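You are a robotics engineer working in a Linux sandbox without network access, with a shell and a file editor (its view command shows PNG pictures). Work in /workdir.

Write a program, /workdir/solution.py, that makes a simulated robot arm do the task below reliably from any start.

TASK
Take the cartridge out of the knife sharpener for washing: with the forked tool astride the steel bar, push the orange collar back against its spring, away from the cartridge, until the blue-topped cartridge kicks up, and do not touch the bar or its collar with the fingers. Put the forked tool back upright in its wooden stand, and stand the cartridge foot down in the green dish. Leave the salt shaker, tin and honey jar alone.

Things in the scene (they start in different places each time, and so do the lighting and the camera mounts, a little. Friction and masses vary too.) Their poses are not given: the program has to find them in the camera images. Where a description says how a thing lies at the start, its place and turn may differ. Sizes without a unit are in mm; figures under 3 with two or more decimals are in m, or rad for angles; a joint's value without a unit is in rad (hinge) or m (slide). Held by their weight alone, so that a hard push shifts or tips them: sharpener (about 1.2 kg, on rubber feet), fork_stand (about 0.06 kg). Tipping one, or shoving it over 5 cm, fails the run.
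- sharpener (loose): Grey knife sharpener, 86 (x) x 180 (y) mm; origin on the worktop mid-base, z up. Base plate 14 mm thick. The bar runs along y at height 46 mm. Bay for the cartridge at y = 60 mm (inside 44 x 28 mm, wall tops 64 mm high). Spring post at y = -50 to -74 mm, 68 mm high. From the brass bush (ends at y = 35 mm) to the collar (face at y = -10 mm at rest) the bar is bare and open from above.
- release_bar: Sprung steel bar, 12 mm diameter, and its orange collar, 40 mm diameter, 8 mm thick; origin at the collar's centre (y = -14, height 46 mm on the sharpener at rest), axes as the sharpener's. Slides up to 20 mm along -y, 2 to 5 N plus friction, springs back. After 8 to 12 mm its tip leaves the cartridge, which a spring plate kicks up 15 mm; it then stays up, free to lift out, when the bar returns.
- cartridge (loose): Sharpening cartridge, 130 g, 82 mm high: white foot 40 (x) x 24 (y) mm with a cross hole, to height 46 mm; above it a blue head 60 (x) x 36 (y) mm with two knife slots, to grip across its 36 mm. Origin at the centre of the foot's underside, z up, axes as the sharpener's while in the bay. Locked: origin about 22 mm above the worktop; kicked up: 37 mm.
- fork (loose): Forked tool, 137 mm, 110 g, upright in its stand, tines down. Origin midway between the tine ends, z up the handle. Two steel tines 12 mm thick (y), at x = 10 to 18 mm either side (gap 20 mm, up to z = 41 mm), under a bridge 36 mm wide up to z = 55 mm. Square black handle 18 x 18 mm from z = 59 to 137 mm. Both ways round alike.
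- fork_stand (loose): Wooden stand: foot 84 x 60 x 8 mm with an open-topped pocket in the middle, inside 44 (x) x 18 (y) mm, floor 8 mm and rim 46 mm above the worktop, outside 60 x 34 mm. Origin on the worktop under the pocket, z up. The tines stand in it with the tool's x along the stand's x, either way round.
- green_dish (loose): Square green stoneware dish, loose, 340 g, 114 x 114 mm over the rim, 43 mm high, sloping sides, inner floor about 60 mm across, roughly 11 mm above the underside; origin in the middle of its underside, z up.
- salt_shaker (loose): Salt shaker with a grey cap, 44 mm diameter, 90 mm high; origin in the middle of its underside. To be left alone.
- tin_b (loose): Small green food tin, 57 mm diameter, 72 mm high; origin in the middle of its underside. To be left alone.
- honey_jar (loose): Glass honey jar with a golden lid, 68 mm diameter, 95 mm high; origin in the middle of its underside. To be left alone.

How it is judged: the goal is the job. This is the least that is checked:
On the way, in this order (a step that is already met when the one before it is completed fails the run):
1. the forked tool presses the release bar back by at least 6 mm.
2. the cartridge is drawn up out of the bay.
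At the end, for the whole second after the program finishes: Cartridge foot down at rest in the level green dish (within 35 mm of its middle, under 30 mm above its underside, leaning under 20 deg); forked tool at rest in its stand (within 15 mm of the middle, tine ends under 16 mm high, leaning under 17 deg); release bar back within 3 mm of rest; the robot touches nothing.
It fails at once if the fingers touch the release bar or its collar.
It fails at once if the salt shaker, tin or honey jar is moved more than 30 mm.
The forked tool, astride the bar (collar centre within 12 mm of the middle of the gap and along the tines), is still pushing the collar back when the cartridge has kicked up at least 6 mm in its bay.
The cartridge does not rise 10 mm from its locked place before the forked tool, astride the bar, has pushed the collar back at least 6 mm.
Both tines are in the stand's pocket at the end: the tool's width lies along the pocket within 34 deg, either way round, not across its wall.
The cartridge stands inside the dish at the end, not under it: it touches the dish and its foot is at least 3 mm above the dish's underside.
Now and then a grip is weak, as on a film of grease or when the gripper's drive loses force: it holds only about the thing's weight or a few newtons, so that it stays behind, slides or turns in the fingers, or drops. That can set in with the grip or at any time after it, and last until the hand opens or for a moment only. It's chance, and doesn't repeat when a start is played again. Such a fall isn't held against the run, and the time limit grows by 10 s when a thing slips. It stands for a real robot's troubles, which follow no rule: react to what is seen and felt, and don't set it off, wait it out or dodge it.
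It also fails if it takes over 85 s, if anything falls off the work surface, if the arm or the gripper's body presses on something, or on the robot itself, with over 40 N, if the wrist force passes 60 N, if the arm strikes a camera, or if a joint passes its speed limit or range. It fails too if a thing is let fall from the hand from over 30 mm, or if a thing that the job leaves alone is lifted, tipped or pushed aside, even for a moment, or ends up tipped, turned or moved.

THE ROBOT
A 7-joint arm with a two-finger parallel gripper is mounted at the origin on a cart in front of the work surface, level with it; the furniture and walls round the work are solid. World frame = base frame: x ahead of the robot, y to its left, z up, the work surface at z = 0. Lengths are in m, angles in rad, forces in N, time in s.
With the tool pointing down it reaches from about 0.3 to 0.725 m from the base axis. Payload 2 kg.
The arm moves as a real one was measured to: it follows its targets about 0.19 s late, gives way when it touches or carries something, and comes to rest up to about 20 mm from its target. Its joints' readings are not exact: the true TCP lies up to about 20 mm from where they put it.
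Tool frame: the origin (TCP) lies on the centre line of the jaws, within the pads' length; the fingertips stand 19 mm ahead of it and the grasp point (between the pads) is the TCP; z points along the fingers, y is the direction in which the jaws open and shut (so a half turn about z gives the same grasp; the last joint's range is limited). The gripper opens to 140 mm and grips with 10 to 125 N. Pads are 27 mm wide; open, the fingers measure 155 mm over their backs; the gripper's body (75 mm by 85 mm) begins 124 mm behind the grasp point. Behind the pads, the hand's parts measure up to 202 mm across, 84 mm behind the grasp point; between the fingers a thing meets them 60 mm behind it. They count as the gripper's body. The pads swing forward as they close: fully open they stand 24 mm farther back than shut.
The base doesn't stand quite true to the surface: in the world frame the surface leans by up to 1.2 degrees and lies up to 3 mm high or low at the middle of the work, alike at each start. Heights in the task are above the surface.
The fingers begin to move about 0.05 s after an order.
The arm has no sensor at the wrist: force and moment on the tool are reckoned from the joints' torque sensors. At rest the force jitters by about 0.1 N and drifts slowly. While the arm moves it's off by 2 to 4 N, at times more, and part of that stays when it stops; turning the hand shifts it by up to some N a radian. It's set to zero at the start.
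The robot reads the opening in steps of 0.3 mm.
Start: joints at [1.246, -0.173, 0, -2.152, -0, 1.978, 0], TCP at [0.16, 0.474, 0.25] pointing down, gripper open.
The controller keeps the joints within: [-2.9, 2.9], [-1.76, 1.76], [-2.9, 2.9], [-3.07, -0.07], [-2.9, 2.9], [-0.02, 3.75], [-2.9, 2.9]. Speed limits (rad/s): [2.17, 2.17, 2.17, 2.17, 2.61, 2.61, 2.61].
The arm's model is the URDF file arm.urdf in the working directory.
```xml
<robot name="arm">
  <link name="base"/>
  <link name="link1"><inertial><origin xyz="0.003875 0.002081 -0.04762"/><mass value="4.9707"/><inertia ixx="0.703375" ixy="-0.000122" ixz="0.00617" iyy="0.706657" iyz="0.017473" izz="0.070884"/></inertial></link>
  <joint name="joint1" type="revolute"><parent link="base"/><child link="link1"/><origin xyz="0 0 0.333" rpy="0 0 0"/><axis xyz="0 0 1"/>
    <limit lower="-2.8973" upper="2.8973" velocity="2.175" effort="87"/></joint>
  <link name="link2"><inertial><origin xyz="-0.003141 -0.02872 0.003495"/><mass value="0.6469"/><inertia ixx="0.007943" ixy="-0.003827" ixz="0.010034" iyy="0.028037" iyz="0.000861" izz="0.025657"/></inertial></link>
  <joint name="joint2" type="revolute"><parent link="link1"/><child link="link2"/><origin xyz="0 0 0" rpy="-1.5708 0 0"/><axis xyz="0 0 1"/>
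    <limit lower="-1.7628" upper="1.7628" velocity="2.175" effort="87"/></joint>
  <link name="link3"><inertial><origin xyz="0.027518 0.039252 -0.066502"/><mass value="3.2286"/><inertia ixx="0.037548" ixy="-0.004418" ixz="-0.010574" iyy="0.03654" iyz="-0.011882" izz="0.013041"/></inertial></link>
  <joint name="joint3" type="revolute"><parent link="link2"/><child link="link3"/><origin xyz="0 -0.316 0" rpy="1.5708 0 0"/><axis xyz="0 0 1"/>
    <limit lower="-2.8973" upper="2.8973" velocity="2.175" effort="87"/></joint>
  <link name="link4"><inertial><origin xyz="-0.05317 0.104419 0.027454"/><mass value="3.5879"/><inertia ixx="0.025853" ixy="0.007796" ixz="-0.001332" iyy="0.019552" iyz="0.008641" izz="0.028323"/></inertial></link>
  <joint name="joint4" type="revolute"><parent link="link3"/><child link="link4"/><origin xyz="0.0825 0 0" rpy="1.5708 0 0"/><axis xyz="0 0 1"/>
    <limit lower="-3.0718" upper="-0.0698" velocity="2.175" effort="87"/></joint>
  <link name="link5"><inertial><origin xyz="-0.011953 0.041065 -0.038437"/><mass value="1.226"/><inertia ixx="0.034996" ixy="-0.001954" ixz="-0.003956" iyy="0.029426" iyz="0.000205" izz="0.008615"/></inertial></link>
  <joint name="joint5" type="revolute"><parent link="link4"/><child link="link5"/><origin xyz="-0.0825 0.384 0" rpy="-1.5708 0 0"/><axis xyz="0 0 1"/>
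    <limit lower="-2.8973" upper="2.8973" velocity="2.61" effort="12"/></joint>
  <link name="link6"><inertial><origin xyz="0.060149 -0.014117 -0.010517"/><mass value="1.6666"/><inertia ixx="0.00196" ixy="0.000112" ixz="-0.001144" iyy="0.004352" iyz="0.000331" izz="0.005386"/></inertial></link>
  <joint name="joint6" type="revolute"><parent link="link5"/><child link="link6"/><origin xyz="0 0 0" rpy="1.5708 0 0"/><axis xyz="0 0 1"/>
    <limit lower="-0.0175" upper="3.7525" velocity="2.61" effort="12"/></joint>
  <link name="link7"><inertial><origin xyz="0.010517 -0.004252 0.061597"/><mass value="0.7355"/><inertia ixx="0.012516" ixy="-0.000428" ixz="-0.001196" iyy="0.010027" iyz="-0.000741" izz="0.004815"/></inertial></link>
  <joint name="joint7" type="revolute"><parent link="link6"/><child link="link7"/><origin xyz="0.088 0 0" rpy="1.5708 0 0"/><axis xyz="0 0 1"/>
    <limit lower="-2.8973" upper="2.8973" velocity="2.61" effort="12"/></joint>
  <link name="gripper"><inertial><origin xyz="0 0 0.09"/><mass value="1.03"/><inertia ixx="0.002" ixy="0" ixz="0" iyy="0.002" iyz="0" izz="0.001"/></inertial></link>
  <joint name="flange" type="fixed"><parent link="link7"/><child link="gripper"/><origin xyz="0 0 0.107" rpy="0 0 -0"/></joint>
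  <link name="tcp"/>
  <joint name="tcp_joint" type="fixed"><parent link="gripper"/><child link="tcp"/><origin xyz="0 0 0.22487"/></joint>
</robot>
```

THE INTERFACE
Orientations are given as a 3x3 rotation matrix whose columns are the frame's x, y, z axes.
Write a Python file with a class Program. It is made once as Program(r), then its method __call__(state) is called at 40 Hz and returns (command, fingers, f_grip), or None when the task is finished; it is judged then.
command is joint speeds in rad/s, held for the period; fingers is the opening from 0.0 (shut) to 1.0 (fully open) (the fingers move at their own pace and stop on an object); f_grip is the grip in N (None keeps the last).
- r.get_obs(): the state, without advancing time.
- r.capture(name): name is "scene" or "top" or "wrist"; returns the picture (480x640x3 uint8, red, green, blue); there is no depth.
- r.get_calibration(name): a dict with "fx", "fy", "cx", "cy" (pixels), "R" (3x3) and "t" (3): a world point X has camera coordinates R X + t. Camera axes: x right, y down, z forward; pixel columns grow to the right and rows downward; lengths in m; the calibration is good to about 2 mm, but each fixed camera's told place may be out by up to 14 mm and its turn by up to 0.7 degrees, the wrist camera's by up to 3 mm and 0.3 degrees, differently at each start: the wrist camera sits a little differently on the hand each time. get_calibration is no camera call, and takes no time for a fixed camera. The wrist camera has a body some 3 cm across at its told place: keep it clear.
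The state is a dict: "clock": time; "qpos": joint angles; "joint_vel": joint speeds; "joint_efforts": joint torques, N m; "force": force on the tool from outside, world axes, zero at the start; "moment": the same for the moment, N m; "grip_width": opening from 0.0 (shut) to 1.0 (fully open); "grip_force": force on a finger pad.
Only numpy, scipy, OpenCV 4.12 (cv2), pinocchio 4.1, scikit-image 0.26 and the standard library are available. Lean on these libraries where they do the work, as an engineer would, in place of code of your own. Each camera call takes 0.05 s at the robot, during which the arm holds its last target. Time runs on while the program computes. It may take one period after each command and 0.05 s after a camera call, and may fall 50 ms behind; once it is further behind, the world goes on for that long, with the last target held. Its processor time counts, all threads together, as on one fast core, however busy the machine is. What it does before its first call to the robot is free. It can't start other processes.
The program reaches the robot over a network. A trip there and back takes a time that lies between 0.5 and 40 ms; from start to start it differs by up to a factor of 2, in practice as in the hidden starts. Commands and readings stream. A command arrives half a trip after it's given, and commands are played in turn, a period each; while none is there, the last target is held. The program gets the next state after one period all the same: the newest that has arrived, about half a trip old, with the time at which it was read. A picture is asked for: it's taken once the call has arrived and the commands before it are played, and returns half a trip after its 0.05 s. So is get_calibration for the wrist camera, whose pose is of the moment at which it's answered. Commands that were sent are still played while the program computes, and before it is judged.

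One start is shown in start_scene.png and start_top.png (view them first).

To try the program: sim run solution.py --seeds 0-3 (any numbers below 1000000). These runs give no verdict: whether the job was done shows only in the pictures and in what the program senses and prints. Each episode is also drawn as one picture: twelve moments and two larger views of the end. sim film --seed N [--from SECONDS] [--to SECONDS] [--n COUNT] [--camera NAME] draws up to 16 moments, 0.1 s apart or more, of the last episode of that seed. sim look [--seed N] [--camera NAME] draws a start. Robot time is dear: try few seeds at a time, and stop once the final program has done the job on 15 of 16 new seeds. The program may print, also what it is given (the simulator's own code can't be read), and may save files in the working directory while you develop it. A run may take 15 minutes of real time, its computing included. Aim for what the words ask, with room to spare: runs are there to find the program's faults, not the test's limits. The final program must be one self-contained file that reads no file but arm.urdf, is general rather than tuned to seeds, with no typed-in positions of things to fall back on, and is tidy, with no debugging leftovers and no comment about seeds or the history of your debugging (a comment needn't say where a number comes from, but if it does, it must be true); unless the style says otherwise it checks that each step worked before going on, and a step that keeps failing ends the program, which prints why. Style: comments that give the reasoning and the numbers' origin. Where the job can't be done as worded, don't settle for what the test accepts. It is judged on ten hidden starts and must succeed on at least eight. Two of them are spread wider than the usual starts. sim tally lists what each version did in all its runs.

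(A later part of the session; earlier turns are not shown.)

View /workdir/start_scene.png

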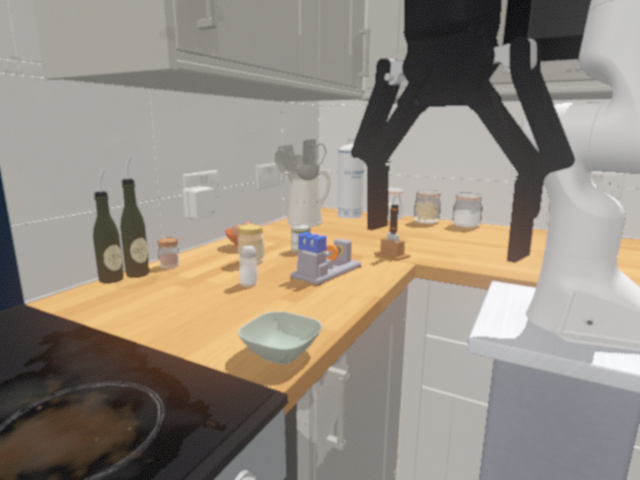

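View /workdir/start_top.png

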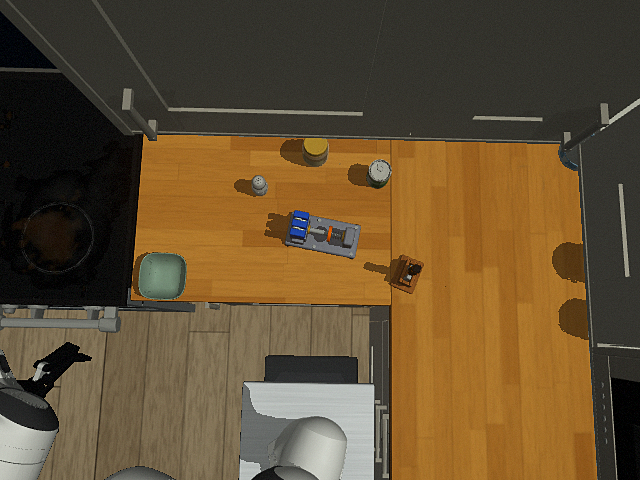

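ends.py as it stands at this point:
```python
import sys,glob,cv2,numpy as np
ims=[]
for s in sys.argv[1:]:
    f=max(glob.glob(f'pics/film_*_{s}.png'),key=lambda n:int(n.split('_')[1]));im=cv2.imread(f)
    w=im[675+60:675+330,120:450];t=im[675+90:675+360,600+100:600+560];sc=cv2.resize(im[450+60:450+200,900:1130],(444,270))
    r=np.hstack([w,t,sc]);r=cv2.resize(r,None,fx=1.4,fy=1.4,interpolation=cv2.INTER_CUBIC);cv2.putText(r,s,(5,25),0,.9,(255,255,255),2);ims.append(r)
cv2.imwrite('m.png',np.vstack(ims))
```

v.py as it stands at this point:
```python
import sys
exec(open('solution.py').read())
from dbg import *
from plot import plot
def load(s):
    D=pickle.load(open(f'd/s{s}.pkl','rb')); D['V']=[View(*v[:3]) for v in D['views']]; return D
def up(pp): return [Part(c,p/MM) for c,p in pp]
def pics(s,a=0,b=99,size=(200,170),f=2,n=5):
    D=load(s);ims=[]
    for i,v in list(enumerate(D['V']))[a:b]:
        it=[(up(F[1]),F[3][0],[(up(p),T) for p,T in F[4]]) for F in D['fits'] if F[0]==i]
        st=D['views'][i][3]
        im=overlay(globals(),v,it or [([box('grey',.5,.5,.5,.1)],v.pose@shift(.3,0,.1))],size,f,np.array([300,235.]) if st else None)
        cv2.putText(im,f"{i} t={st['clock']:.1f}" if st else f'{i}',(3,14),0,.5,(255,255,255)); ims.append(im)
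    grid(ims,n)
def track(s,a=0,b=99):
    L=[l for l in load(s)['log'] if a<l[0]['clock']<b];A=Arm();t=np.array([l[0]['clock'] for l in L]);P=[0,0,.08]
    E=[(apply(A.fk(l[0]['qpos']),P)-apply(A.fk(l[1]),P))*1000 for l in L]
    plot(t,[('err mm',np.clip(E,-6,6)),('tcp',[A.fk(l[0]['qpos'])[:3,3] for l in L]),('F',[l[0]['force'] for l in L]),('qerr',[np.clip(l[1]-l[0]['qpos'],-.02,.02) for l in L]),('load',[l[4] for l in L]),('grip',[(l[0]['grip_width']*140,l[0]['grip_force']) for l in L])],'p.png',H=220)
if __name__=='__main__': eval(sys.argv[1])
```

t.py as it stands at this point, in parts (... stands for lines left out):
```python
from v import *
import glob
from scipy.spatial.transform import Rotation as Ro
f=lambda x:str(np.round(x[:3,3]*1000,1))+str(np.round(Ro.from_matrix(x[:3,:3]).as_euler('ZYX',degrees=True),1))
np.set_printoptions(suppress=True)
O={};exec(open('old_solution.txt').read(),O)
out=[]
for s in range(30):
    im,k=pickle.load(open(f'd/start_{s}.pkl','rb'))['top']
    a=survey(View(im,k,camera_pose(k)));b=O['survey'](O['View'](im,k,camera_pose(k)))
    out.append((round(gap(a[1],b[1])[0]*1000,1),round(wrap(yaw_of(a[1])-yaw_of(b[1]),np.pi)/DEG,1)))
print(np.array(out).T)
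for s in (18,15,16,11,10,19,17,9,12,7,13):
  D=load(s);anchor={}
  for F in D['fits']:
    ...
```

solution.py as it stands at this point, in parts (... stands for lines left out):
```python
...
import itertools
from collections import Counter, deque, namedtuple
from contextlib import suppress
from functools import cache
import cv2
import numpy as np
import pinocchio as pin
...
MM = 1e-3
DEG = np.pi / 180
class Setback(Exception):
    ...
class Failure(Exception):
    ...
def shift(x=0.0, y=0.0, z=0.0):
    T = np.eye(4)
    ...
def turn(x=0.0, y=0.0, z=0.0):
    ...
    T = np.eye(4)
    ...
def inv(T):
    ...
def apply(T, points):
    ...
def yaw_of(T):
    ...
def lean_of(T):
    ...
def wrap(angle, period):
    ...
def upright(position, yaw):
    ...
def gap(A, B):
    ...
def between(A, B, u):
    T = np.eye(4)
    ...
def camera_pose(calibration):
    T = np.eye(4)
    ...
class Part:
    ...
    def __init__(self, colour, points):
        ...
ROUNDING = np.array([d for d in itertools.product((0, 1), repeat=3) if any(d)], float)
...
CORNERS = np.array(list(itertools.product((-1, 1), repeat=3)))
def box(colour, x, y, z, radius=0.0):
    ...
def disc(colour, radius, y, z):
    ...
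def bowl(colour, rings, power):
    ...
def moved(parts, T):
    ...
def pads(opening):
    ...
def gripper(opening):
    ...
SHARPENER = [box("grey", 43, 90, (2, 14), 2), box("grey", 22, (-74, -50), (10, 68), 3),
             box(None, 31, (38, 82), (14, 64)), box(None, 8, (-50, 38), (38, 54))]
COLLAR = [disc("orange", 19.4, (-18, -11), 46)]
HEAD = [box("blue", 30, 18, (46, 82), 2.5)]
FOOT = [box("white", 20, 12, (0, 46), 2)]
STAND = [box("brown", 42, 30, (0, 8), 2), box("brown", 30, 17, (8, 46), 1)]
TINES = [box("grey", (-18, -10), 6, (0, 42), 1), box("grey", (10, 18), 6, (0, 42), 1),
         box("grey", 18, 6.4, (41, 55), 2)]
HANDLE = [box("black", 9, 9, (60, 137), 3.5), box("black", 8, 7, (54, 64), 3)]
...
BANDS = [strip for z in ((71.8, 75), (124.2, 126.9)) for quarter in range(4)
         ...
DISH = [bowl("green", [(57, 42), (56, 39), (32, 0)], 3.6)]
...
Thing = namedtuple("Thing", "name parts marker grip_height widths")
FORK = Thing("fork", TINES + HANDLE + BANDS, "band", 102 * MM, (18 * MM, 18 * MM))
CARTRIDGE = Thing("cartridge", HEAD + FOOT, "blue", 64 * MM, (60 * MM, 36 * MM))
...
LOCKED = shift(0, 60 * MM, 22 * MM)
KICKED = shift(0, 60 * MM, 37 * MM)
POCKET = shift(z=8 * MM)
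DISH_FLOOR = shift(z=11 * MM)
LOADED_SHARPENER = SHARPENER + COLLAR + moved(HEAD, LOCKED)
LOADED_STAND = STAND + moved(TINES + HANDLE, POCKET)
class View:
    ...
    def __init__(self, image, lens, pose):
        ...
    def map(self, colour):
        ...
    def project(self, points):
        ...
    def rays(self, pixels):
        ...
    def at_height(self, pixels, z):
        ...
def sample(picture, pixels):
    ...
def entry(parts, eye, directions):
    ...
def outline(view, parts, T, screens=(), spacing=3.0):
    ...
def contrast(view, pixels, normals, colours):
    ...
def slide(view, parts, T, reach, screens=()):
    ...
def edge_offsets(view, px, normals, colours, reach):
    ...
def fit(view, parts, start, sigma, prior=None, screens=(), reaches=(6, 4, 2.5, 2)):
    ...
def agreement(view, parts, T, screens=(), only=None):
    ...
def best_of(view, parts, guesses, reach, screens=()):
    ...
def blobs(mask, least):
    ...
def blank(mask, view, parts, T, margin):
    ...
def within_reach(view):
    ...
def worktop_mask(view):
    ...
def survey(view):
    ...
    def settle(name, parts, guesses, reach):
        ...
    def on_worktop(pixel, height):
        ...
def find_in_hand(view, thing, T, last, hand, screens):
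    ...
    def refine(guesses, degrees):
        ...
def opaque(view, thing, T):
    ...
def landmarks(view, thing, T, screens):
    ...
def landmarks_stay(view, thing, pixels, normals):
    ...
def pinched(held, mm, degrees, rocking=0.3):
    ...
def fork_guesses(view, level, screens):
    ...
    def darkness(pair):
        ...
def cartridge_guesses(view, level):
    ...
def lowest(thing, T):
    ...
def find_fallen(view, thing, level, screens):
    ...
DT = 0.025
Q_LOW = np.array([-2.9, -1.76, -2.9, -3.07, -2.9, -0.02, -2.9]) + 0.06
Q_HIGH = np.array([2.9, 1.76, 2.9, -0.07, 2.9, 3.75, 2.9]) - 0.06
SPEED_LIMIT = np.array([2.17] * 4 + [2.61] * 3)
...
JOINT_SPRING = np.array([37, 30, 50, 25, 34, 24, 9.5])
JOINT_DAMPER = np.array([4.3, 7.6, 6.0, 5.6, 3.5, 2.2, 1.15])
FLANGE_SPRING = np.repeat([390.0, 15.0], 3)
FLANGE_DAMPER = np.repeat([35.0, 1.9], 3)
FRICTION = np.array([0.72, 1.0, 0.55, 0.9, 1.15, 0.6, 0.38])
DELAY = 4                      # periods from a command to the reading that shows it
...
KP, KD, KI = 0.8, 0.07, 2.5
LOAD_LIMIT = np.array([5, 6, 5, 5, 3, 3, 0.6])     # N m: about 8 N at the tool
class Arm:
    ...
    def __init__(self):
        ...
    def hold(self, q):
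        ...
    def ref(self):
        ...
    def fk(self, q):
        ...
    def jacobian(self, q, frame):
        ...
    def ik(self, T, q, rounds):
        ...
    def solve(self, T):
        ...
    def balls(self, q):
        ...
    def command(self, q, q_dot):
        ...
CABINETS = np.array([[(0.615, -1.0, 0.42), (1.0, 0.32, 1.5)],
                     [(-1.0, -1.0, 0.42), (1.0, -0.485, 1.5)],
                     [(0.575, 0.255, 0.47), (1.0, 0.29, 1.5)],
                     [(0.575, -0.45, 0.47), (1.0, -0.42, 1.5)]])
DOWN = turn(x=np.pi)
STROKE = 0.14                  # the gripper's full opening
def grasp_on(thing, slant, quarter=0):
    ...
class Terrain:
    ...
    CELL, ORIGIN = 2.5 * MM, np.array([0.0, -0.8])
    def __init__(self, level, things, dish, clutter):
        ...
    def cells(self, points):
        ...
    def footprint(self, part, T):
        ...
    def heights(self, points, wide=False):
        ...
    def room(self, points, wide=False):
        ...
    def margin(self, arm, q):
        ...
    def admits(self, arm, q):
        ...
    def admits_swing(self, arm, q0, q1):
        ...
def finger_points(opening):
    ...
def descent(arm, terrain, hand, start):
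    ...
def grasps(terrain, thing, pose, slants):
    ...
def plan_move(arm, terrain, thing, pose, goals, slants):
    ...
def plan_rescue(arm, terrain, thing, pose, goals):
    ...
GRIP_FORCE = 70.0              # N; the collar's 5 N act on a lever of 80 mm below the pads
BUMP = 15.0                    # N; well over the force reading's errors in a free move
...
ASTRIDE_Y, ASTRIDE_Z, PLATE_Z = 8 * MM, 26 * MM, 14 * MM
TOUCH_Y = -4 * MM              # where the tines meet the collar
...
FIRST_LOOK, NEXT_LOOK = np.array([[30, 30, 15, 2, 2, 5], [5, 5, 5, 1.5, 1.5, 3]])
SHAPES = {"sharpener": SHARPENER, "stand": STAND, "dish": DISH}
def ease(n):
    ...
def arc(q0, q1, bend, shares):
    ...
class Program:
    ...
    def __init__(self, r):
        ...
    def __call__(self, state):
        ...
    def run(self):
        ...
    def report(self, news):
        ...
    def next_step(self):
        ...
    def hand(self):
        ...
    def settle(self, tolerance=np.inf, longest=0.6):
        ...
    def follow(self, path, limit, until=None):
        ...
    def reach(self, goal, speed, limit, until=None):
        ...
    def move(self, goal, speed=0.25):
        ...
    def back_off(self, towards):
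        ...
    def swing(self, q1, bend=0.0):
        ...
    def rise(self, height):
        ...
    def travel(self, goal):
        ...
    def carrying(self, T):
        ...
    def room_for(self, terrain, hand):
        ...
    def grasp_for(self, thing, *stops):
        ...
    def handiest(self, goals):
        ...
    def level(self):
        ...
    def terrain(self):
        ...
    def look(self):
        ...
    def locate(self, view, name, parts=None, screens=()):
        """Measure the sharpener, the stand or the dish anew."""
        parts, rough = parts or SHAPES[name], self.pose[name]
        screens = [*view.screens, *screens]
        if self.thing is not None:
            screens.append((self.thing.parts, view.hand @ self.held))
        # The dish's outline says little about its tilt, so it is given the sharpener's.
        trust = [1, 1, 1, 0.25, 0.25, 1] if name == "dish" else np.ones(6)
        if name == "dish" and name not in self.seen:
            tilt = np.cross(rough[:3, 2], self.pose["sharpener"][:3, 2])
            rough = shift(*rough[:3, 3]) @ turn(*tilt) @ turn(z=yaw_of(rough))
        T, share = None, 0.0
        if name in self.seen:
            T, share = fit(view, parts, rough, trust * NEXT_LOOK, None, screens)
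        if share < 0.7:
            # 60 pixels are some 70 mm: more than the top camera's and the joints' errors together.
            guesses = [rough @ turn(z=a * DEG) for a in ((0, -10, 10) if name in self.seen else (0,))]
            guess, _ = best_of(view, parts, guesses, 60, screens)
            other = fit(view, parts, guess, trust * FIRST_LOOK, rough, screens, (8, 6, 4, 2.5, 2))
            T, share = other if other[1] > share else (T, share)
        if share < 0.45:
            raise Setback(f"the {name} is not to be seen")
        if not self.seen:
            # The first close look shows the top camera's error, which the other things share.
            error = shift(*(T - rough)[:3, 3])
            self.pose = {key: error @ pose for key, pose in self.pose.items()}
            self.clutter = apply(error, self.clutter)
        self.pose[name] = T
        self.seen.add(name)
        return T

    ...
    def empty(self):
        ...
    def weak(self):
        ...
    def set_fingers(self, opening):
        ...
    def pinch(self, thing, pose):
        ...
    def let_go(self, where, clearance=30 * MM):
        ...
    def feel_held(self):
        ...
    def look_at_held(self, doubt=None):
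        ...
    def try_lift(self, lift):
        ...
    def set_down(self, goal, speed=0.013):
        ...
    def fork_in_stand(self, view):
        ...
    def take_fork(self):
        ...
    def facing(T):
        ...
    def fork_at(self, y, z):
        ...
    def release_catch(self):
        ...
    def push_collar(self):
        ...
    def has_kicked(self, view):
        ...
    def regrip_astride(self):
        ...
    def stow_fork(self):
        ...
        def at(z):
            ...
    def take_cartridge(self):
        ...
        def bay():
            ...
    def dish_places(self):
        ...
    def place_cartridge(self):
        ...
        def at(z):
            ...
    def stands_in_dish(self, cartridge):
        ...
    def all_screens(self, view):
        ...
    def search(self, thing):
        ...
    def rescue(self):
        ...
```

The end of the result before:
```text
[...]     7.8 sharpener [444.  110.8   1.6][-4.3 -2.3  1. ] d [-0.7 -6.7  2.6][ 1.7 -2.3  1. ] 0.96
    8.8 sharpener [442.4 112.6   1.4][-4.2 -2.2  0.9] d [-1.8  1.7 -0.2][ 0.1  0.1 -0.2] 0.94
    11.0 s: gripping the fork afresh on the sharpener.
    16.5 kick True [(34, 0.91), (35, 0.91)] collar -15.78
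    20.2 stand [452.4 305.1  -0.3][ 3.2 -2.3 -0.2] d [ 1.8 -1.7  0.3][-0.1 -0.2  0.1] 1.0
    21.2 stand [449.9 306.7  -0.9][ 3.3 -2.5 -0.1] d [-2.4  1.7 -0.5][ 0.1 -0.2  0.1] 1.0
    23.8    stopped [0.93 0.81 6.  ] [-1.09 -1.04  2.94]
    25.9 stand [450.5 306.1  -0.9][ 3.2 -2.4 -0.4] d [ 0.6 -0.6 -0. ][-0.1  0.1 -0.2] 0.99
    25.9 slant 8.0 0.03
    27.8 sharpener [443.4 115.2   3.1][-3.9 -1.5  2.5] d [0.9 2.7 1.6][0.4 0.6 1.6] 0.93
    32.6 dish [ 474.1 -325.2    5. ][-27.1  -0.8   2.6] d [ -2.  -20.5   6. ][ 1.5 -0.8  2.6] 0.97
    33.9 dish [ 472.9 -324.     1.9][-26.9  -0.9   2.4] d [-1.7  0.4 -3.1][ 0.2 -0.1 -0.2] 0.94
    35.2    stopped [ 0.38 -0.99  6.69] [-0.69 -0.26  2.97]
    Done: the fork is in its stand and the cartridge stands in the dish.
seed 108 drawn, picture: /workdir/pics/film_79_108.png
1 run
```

```bash
cd /workdir && sed -i "s/so it is given the sharpener's\./so it is given the stand's./; s/tilt = np.cross(rough\[:3, 2\], self.pose\[\"sharpener\"\]\[:3, 2\])/tilt = np.cross(rough[:3, 2], self.pose[\"stand\"][:3, 2])/" task.py && cat head.py vis.py find.py arm.py plan.py task.py > solution.py && grep -n -A4 "says little" solution.py && grep -n "#" solution.py | cut -c1-170 | sed -n 1,200p
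```

```text
1170:        # The dish's outline says little about its tilt, so it is given the stand's.
1171-        trust = [1, 1, 1, 0.25, 0.25, 1] if name == "dish" else np.ones(6)
1172-        if name == "dish" and name not in self.seen:
1173-            tilt = np.cross(rough[:3, 2], self.pose["stand"][:3, 2])
1174-            rough = shift(*rough[:3, 3]) @ turn(*tilt) @ turn(z=yaw_of(rough))
20:cv2.setNumThreads(1)      # all threads' time is charged, so more of them gain nothing
33:# --------------------------------------------------------------------------------------
34:# Poses (4 x 4 matrices)
35:# --------------------------------------------------------------------------------------
93:# --------------------------------------------------------------------------------------
94:# Shapes: each thing is a list of convex parts of one colour each, written in mm
95:# --------------------------------------------------------------------------------------
155:# Sizes are the task's; roundings, and the few sizes it leaves out, are read off wrist pictures.
165:# Two orange bands ring the handle; each is a strip on each of its four faces.
170:# A thing that is carried: its shape, the colour that shows best where it sits in the hand, the
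171:# height at which it is gripped, and its width there along its x and y.
176:# Where things belong, in the frames of the sharpener, the stand and the dish (from the task).
185:# --------------------------------------------------------------------------------------
186:# Pictures and fitting shapes to them
187:# --------------------------------------------------------------------------------------
204:        # The worktop is the bulk of all that is orange-brown; it is the colour reference.
211:        # Under a strong light the red channel clips and most of the wood looks too yellow, so
212:        # its hue is taken from the reddest planks.
217:            warm = (self.rg + self.gb) / (self.wood_rg + self.wood_gb)   # wood 1, grey 0
218:            light = np.exp(self.bright - self.wood_bright)               # wood 1, black 0.1
222:                # Grey, but neither blue nor green, and the brighter the better.
234:                # Redder than the worktop by about 0.06 in log(red / green).
237:                # Glare from a bright worktop can turn black things half as light as the wood.
239:            else:                                                        # "deep black"
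299:    # A point is of no use if another part hides it, or shows the same colour just outside it.
350:    # Blur lets the bright surroundings eat into the dark blue by about this much.
353:    # Black has no colour to speak of: next to the fingers or the handle colour edges are false.
382:            # Neighbouring points err alike, so each counts as good to only 1 pixel.
400:# --------------------------------------------------------------------------------------
401:# Finding things: at the start, in the hand, and after a fall
402:# --------------------------------------------------------------------------------------
455:    # The cartridge's head is the largest blue patch; the sharpener may be turned any way about it.
462:    # The dish is the only wide patch in which green beats both red and blue.
469:    # The stand is a brown patch with the dark handle in it.
481:    # Whatever else is not wood is taken for one of the jars.
494:    # It can slide until its top leaves the pads, or sideways by half a pad's width. What the pads
495:    # hide of it changes on the way, so the slide is searched in stages of 17.5 mm.
517:            # The score alone would favour poses that show much outline, matching or not.
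522:    # Seen nearly end on, a turn looks much like a slide. A thing that hangs below the pads has
523:    # little cause to turn, so a turn is believed only if it explains the picture clearly better.
567:    blank(clear, view, *screens[0], 1)                         # not on the gripper
577:    first, apart = 73.4 * MM, 52.1 * MM                        # the middles of BANDS
579:        # It may rest on the worktop, the sharpener's plate, or something as high as the post.
616:        # One picture tells distance and slope badly, and most things end up flat on the worktop,
617:        # so that reading is preferred if it matches nearly as well.
634:# --------------------------------------------------------------------------------------
635:# The arm
636:# --------------------------------------------------------------------------------------
643:# The arm behaves as a spring-damper in each joint plus one at the flange, with dry friction in
644:# the joints. The figures are a fit to logged free moves.
650:DELAY = 4                      # periods from a command to the reading that shows it
651:# Gains tuned on that model, to stay calm with a period more or less of delay.
653:LOAD_LIMIT = np.array([5, 6, 5, 5, 3, 3, 0.6])     # N m: about 8 N at the tool
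727:        # Only small errors are integrated, and never to more than a light push.
730:        # Making up for a little less than the friction keeps the joints from hunting.
740:# --------------------------------------------------------------------------------------
741:# Keeping clear of things, and planning a grasp on one that has fallen
742:# --------------------------------------------------------------------------------------
744:# The wall cabinets ahead and to the right, and their two handles, as boxes (low, high corner),
745:# measured in the two fixed cameras' pictures.
751:STROKE = 0.14                  # the gripper's full opening
768:            top[y, x] = 0.1                                    # the tallest jar is 95 mm
769:        top = cv2.dilate(top, np.ones((17, 17)))               # their places are rough
798:        to_wall = 0.8 - centres[:, 0]                          # bottles and a jug stand there
803:        # Joint 6 under 1 rad would fold the hand towards the forearm.
840:        # The hand is raised until it is clear; the pads must still reach past the thing's axis.
856:                # Other things being equal, the camera goes on the robot's side of the hand.
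885:    roll = max(np.arange(4) * np.pi / 2, key=lambda a: (pose @ turn(z=-a))[2, 1])   # same side up
886:    # The places tried stay 0.1 m from the worktop's front edge and clear of the hob.
901:# --------------------------------------------------------------------------------------
902:# The job
903:# --------------------------------------------------------------------------------------
905:GRIP_FORCE = 70.0              # N; the collar's 5 N act on a lever of 80 mm below the pads
906:BUMP = 15.0                    # N; well over the force reading's errors in a free move
907:# The fork's place on the sharpener: the tines go in 12 mm short of the collar (y = -10, tines
908:# 12 thick), and reach 20 mm past the bar's axis, which is 12 mm over the base plate.
910:TOUCH_Y = -4 * MM              # where the tines meet the collar
911:# How far a fit may stray (mm, degrees) from the top camera's pose, and from a wrist camera's.
934:        self.pose, self.seen = {}, set()       # of sharpener, stand, dish; those seen from close by
936:        self.thing = self.held = None          # what is in the hand, and its pose in the tool frame
937:        self.gripped = None                    # that pose when the fingers shut on it
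938:        self.width = 0.0                       # its width between the pads
939:        self.marks = None                      # where its edges were in the last picture
940:        self.slipped = False                   # it has moved there, or was picked up anyhow
941:        self.last_place = None                 # where it was last known to be
943:        self.mount, self.mount_share = None, 0.0   # the camera on the hand, and how well it is known
990:    # ---- Moving ----
1023:        # The square root holds the acceleration to 0.65 m/s^2, which the arm follows closely.
1026:        # A move that feels its way goes on feeling until the arm has caught up.
1046:        # 1.875 is the peak over the mean speed of ease; a held thing is carried more gently.
1066:        height = 0.19                          # the fingertips clear the fork in its stand
1068:            # A fall is the less harmful the lower it is, so things go only 22 mm over what is near
1069:            # the way. Off the straight way, that may be anything up to the raised cartridge.
1079:        # The way is bent towards the robot as far as it takes to get round the cabinets' handles.
1130:    # ---- Looking ----
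1152:        hand = self.arm.fk((before + self.q) / 2)      # readings from either side of the picture
1155:            # The camera sits up to 3 mm off its told place; the pads show by how much. About 0.6
1156:            # of their outline is in plain sight, half that when one is over the black hob.
1170:        # The dish's outline says little about its tilt, so it is given the stand's.
1179:            # 60 pixels are some 70 mm: more than the top camera's and the joints' errors together.
1187:            # The first close look shows the top camera's error, which the other things share.
1195:    # ---- Holding ----
1218:        # The pads square the thing up and centre it between them.
1285:    # ---- The fork ----
1291:        # It has 3 to 4 mm of play, and so can lean up to 9 degrees across the pocket.
1308:        # The fingertips wait 12 mm over the handle's top.
1315:        # The tines stay in the pocket and the handle between the pads for the first 25 mm.
1321:        # Against the wood the tines' ends show clearly, as they will not against the sharpener.
1336:        # Measure from high up, and again with the tines' ends 12 mm over the bar.
1360:                # The handle is still between the pads after this lift, should the fork stay behind.
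1370:            # The spring takes up to 5 N; the sharpener would slide at about 12.
1399:        aside = np.clip(here[0, 3], -3 * MM, 3 * MM)           # the bar leaves it no more play
1401:        # The pads open only 5 mm each, so that the fork cannot topple out from between them.
1417:        # A fork that has slid on the way hangs lower, so look before going down to the rim (46).
1425:        # The stand weighs 0.6 N, so the descent stops at the first thing felt.
1438:    # ---- The cartridge ----
1447:        # The fingertips wait 15 mm over the head's top.
1451:        # The collar is left out: the bar cannot return while the raised cartridge is in its way.
1457:        # The bar's tip presses it askew; it is gripped and drawn square to the bay.
1462:        # After 15 mm the bar shoots back under its foot, so the grip is checked before that.
1483:        # Measure from high up, and again with the foot just over the floor.
1508:    # ---- A thing that has got away ----
1523:                # What it lies next to must be known as well as the thing itself.
1546:            terrain.level = lowest(thing, pose)        # the best measure of the worktop just there
```

```bash
cd /workdir && python3 - <<'E'
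def sub(fn,*pairs):
    s=open(fn).read()
    for a,b in pairs:
        assert a in s,(fn,a)
        s=s.replace(a,b)
    open(fn,'w').write(s)
sub('vis.py',("# Sizes are the task's; roundings, and the few sizes it leaves out, are read off wrist pictures.","# Sizes are the task's, trimmed by up to 2 mm to the outlines seen in wrist pictures, which also\n# gave the roundings and the sizes that the task leaves out."))
sub('task.py',("and reach 20 mm past the bar's axis, which is 12 mm over the base plate.","and end 20 mm below the bar's axis and 12 mm over the base plate."))
E
cat head.py vis.py find.py arm.py plan.py task.py > solution.py; md5sum solution.py; sim run solution.py --seeds 112-115 | grep -v drawn; python3 ends.py 112 113 114 115
```

View /workdir/m.png

```text
f4d46a76fc830e119ae0fe2dac63848f  solution.py
seed 112: ran (42.44 s, 0.07 s of it while the program computed)
  peaks (forces smoothed over 0.04 s; joint_speed as a share of its limit): {'wrist_N': 4.26, 'joint_speed': 0.44}
  printed:
    5.8 s: take_fork: the grip on the fork does not hold.
    31.5 s: take_cartridge: the grip on the cartridge does not hold.
    Done: the fork is in its stand and the cartridge stands in the dish.
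seed 113: ran (36.97 s, 0.13 s of it while the program computed)
  peaks (forces smoothed over 0.04 s; joint_speed as a share of its limit): {'wrist_N': 4.26, 'joint_speed': 0.44}
  printed:
    Done: the fork is in its stand and the cartridge stands in the dish.
seed 114: ran (40.95 s, 0.05 s of it while the program computed)
  peaks (forces smoothed over 0.04 s; joint_speed as a share of its limit): {'wrist_N': 4.54, 'joint_speed': 0.56}
  printed:
    5.9 s: take_fork: the grip on the fork does not hold.
    Done: the fork is in its stand and the cartridge stands in the dish.
seed 115: ran (36.62 s, 0.34 s of it while the program computed)
  peaks (forces smoothed over 0.04 s; joint_speed as a share of its limit): {'wrist_N': 5.26, 'joint_speed': 0.55}
  printed:
    30.6 s: the cartridge has slipped by 6 mm.
    Done: the fork is in its stand and the cartridge stands in the dish.
4 run
```

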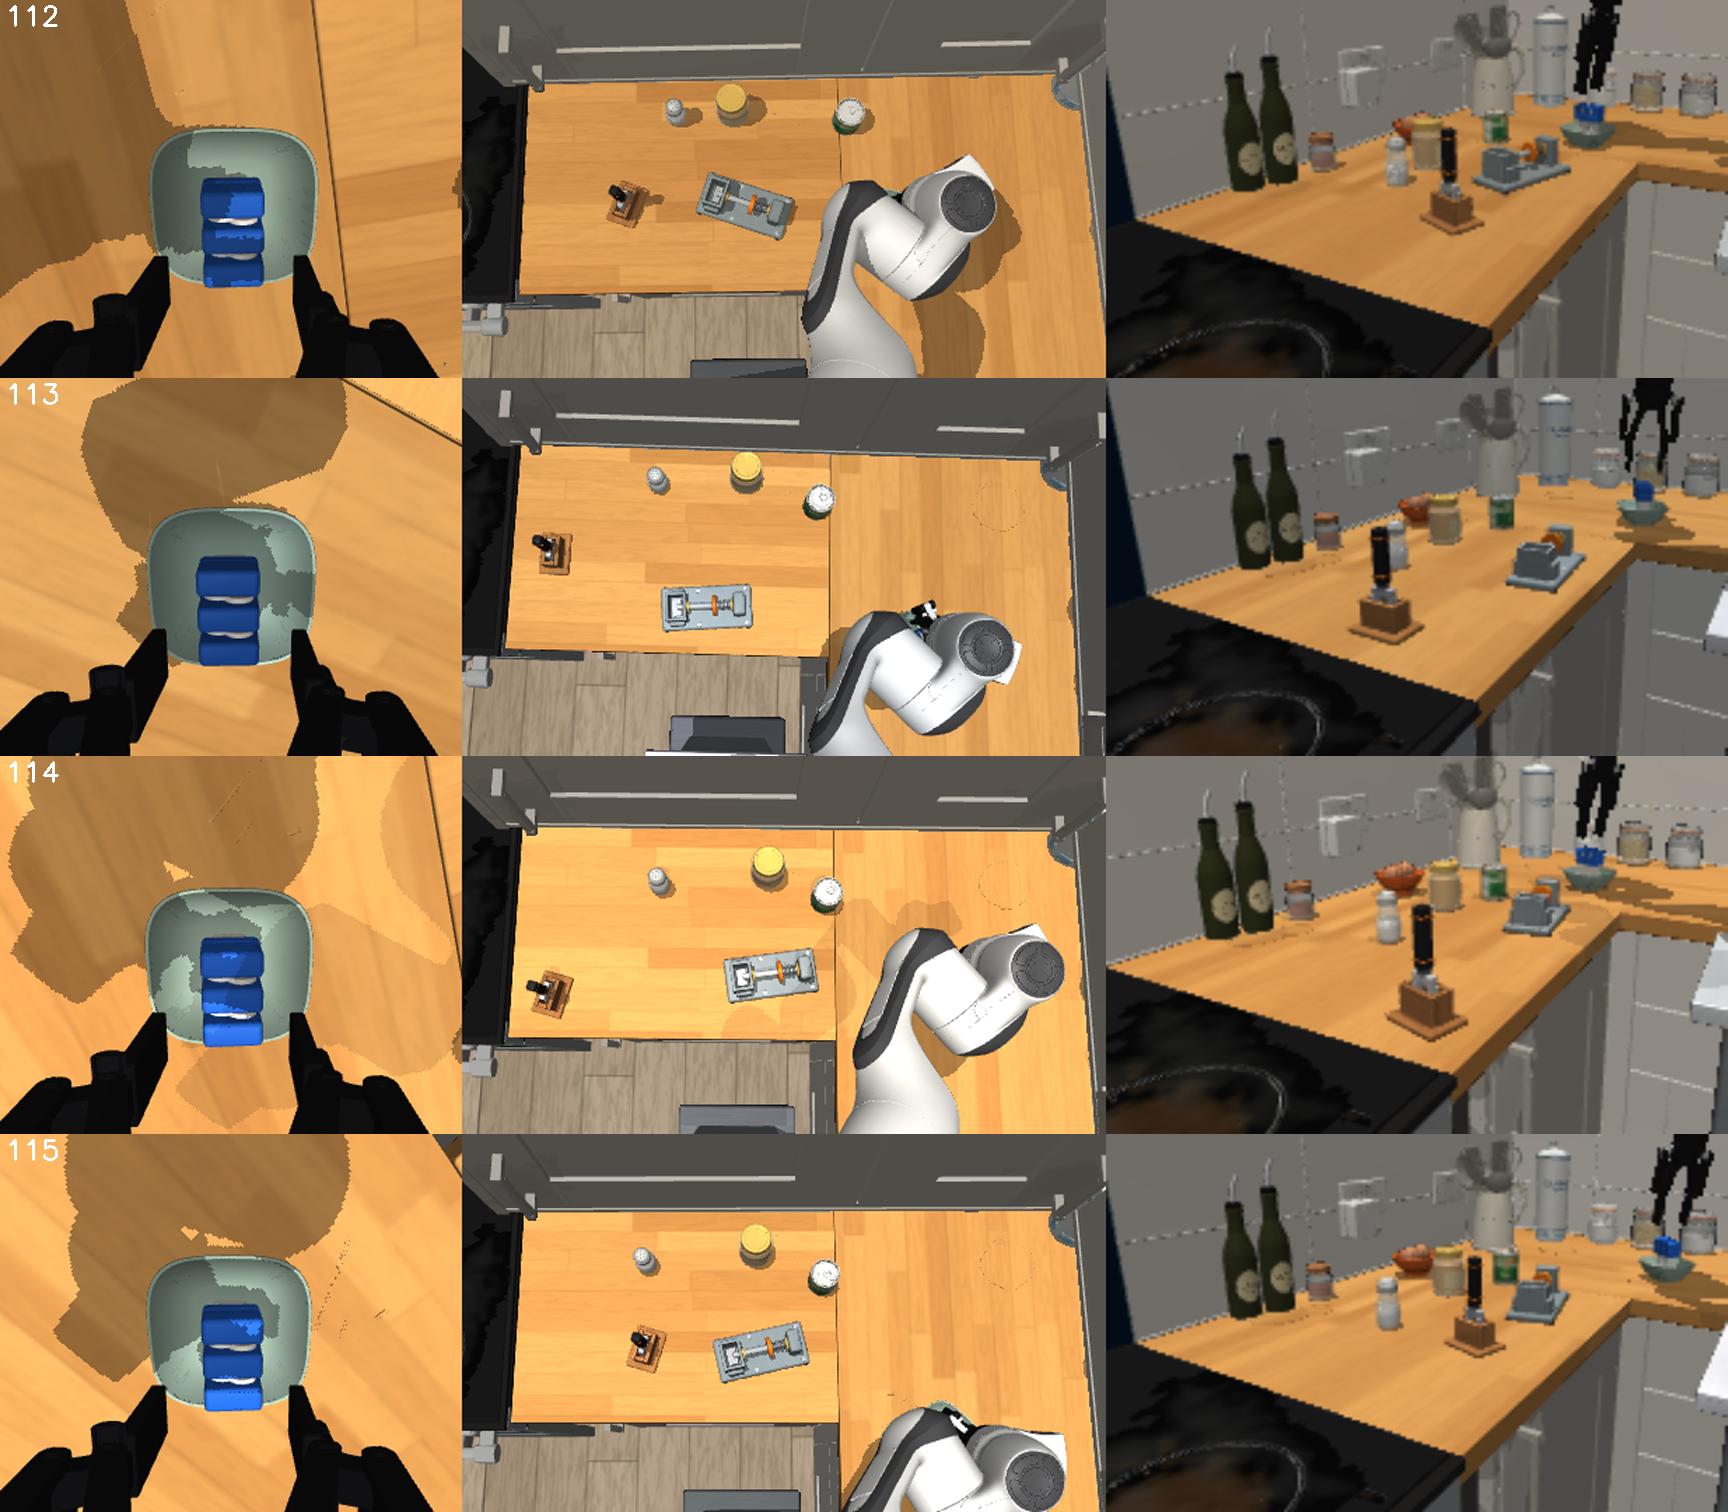

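```bash
cd /workdir && sim run solution.py --seeds 116-119 | grep -v drawn; python3 ends.py 116 117 118 119
```

View /workdir/m.png

```text
seed 116: ran (1.64 s, 0.29 s of it while the program computed)
  peaks (forces smoothed over 0.04 s; joint_speed as a share of its limit): {'wrist_N': 0.08, 'joint_speed': 0.0}
  printed:
    Stopped: nothing in the top picture has the shape of the stand.
seed 117: ran (36.76 s, 0.33 s of it while the program computed)
  peaks (forces smoothed over 0.04 s; joint_speed as a share of its limit): {'wrist_N': 4.44, 'joint_speed': 0.56}
  printed:
    Done: the fork is in its stand and the cartridge stands in the dish.
seed 118: ran (37.48 s, 0.5 s of it while the program computed)
  peaks (forces smoothed over 0.04 s; joint_speed as a share of its limit): {'wrist_N': 4.34, 'joint_speed': 0.55}
  printed:
    Done: the fork is in its stand and the cartridge stands in the dish.
seed 119: ran (36.07 s, 0.19 s of it while the program computed)
  peaks (forces smoothed over 0.04 s; joint_speed as a share of its limit): {'wrist_N': 6.55, 'joint_speed': 0.55}
  printed:
    Done: the fork is in its stand and the cartridge stands in the dish.
4 run
Traceback (most recent call last):
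  File "/workdir/ends.py", line 4, in <module>
    f=max(glob.glob(f'pics/film_*_{s}.png'),key=lambda n:int(n.split('_')[1]));im=cv2.imread(f)
ValueError: max() iterable argument is empty
```

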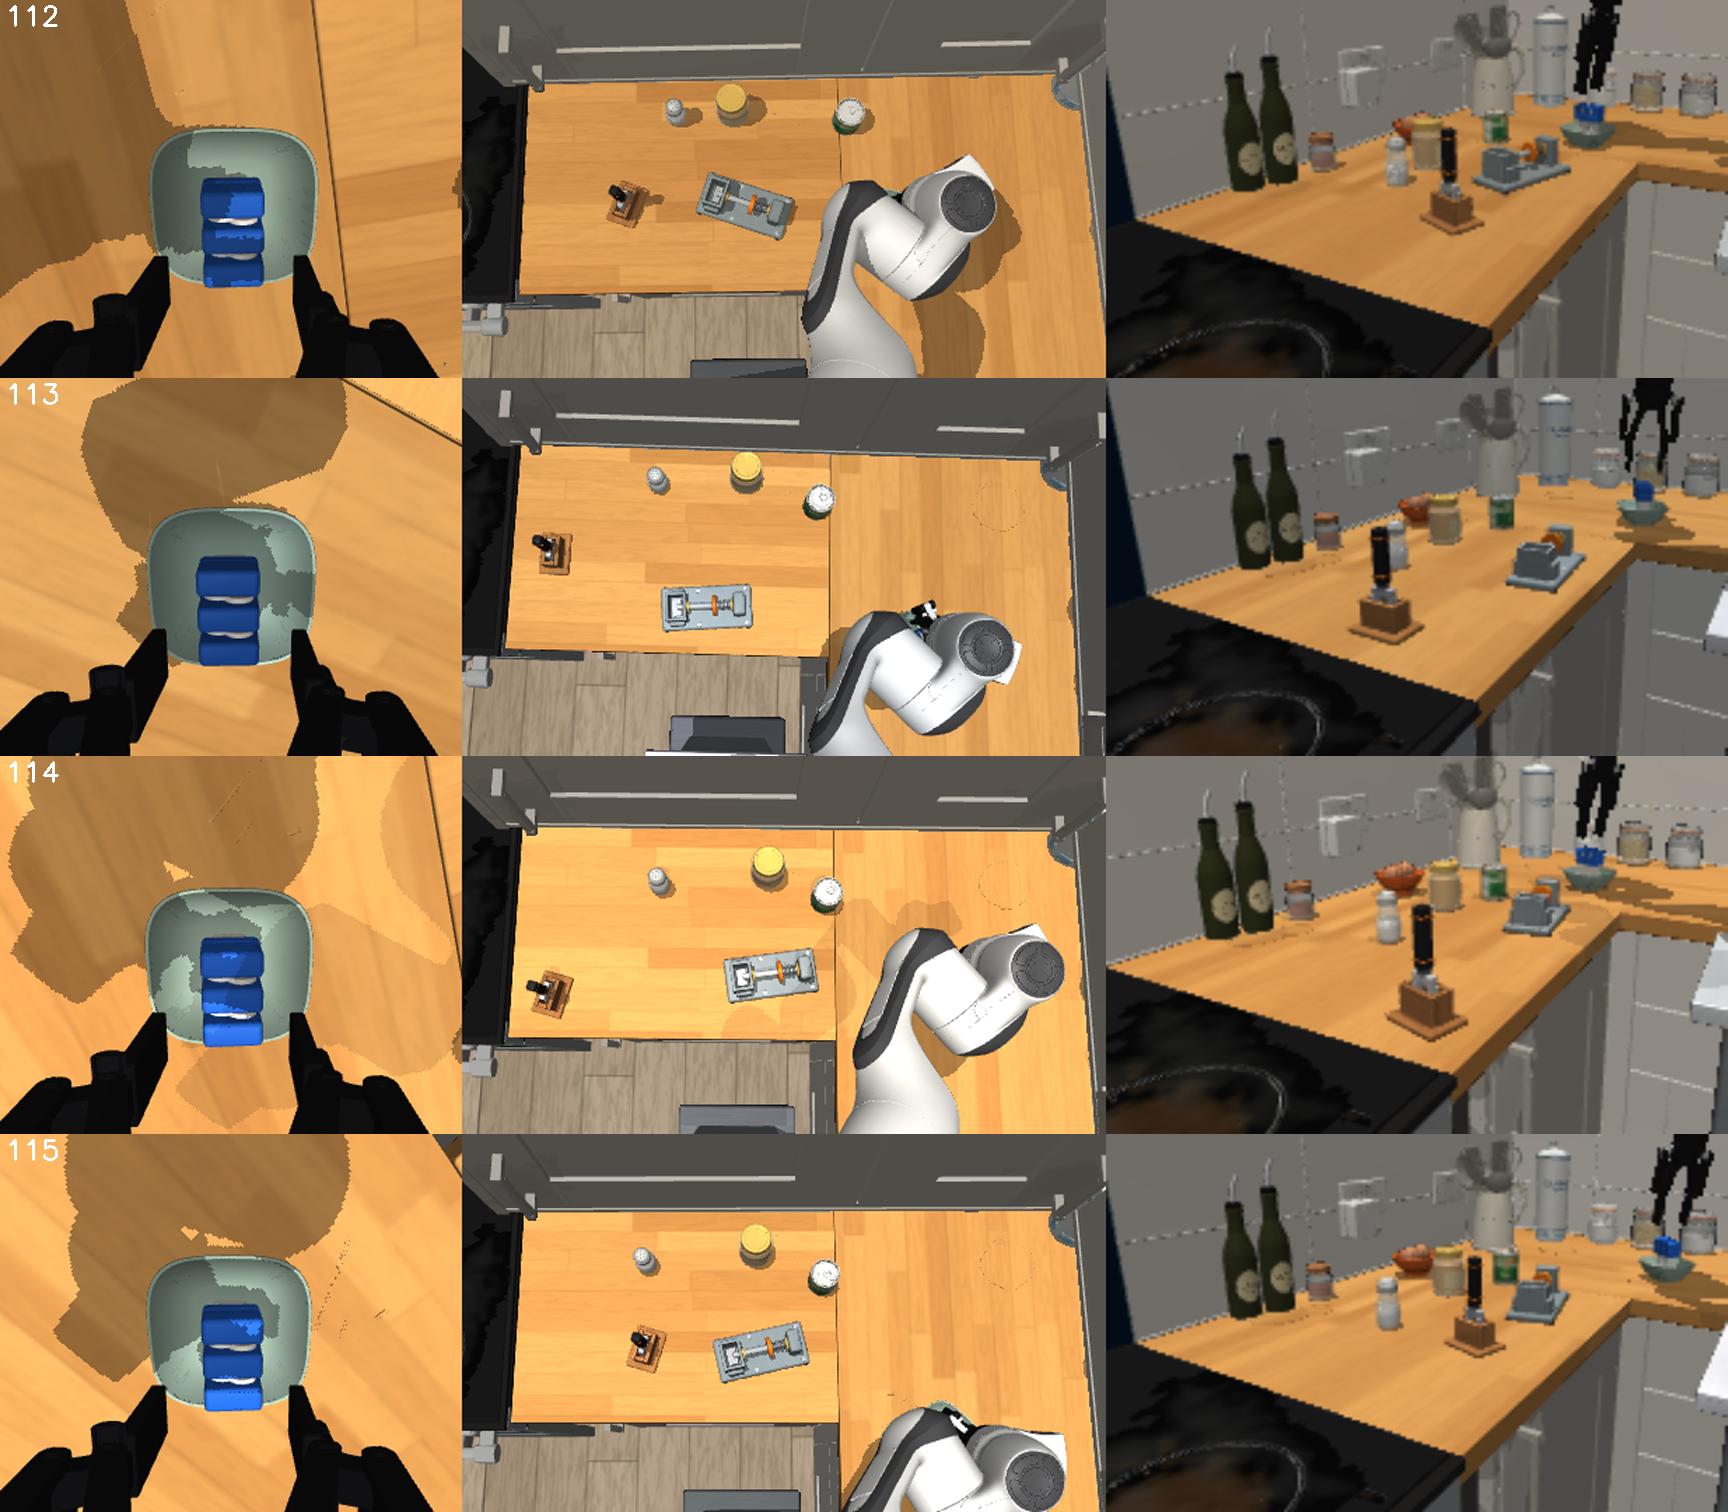

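```bash
cd /workdir && cat > cap.py <<'E'
import pickle,time
class Program:
    def __init__(s,r): s.r=r
    def __call__(s,st):
        fn='d/cap_%d.pkl'%(time.time()*1e6)
        pickle.dump({n:(s.r.capture(n),s.r.get_calibration(n)) for n in ('top','scene')},open(fn,'wb'));print(fn)
E
cat > cap.sh <<'E'
sim run cap.py --seeds $1 > oc.txt
python3 - <<'P'
import re,os
for blk in re.split(r'(?m)^(?=seed \d+:)',open('oc.txt').read()):
    m=re.match(r'seed (\d+):.*?(d/cap_\d+.pkl)',blk,re.S)
    if m and os.path.exists(m[2]): os.rename(m[2],f'd/start_{m[1]}.pkl')
P
E
bash cap.sh 116; time bash cap.sh 30-69; ls d/start_* | wc -l
cat > sv.py <<'E'
from v import *
import glob,re
_fit=fit;R=[]
def fit(*a,**k):
    r=_fit(*a,**k);R.append(r);return r
import v as V;V.fit=fit
rows=[];ims=[]
for s in sorted(int(re.findall(r'\d+',f)[0]) for f in glob.glob('d/start_*.pkl')):
    im,k=pickle.load(open(f'd/start_{s}.pkl','rb'))['top'];R.clear();view=View(im,k,camera_pose(k))
    try: survey(view);e=''
    except Failure as x: e=str(x)
    rows.append(f"{s}:"+"/".join(f"{r[1]:.2f}" for r in R[:2]+R[-1:])+(' !!' if e else ''))
    o=overlay(vars(V),view,[(LOADED_STAND,R[-1][0])],(70,70),2);cv2.putText(o,str(s),(2,12),0,.45,(255,255,255));ims.append(o)
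    if s==116: cv2.imwrite('f.png',np.hstack([im[:,:,::-1],cv2.cvtColor(np.uint8(np.clip(view.map('brown'),0,1)*255),cv2.COLOR_GRAY2BGR)]))
print('  '.join(rows));grid(ims,12)
E
python3 sv.py
```

View /workdir/m.png

View /workdir/f.png

```text
71
0:1.00/1.00/0.95  1:0.99/1.00/0.97  2:1.00/1.00/0.98  3:1.00/1.00/0.94  4:0.91/1.00/0.95  5:0.99/1.00/0.93  6:1.00/1.00/0.98  7:0.99/1.00/0.97  8:1.00/1.00/0.93  9:0.99/1.00/1.00  10:0.98/1.00/0.99  11:1.00/1.00/0.92  12:1.00/1.00/0.93  13:0.99/1.00/0.94  14:1.00/1.00/0.99  15:0.92/1.00/0.93  16:1.00/1.00/1.00  17:0.88/1.00/0.91  18:0.95/1.00/0.96  19:0.98/1.00/0.95  20:0.98/1.00/0.91  21:0.93/1.00/0.97  22:1.00/1.00/0.93  23:1.00/1.00/0.96  24:0.98/0.98/0.92  25:0.93/1.00/0.93  26:0.99/1.00/0.95  27:1.00/1.00/0.95  28:1.00/1.00/0.96  29:0.99/1.00/0.98  30:0.99/1.00/0.98  31:0.99/1.00/0.93  32:1.00/1.00/0.95  33:1.00/1.00/1.00  34:0.97/1.00/0.93  35:0.99/1.00/0.92  36:0.99/1.00/0.93  37:1.00/1.00/1.00  38:0.95/1.00/1.00  39:1.00/1.00/1.00  40:0.92/1.00/0.97  41:0.95/1.00/0.91  42:0.96/1.00/0.90  43:1.00/1.00/0.93  44:0.99/1.00/1.00  45:1.00/1.00/0.95  46:0.99/1.00/0.97  47:1.00/1.00/0.95  48:1.00/1.00/0.96  49:0.96/1.00/0.93  50:1.00/1.00/0.93  51:1.00/1.00/0.98  52:1.00/1.00/0.98  53:1.00/1.00/0.96  54:0.92/1.00/0.97  55:0.99/1.00/0.93  56:1.00/1.00/0.92  57:0.99/1.00/1.00  58:0.98/1.00/0.89  59:1.00/1.00/0.98  60:1.00/1.00/0.90  61:1.00/1.00/0.98  62:0.96/1.00/0.95  63:0.97/1.00/0.93  64:0.98/1.00/0.98  65:1.00/1.00/0.96  66:1.00/1.00/0.89  67:0.99/1.00/0.97  68:1.00/1.00/0.95  69:0.96/1.00/0.93  116:0.92/1.00/0.13 !!

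real	1m55.443s
user	0m0.117s
sys	0m0.040s
```

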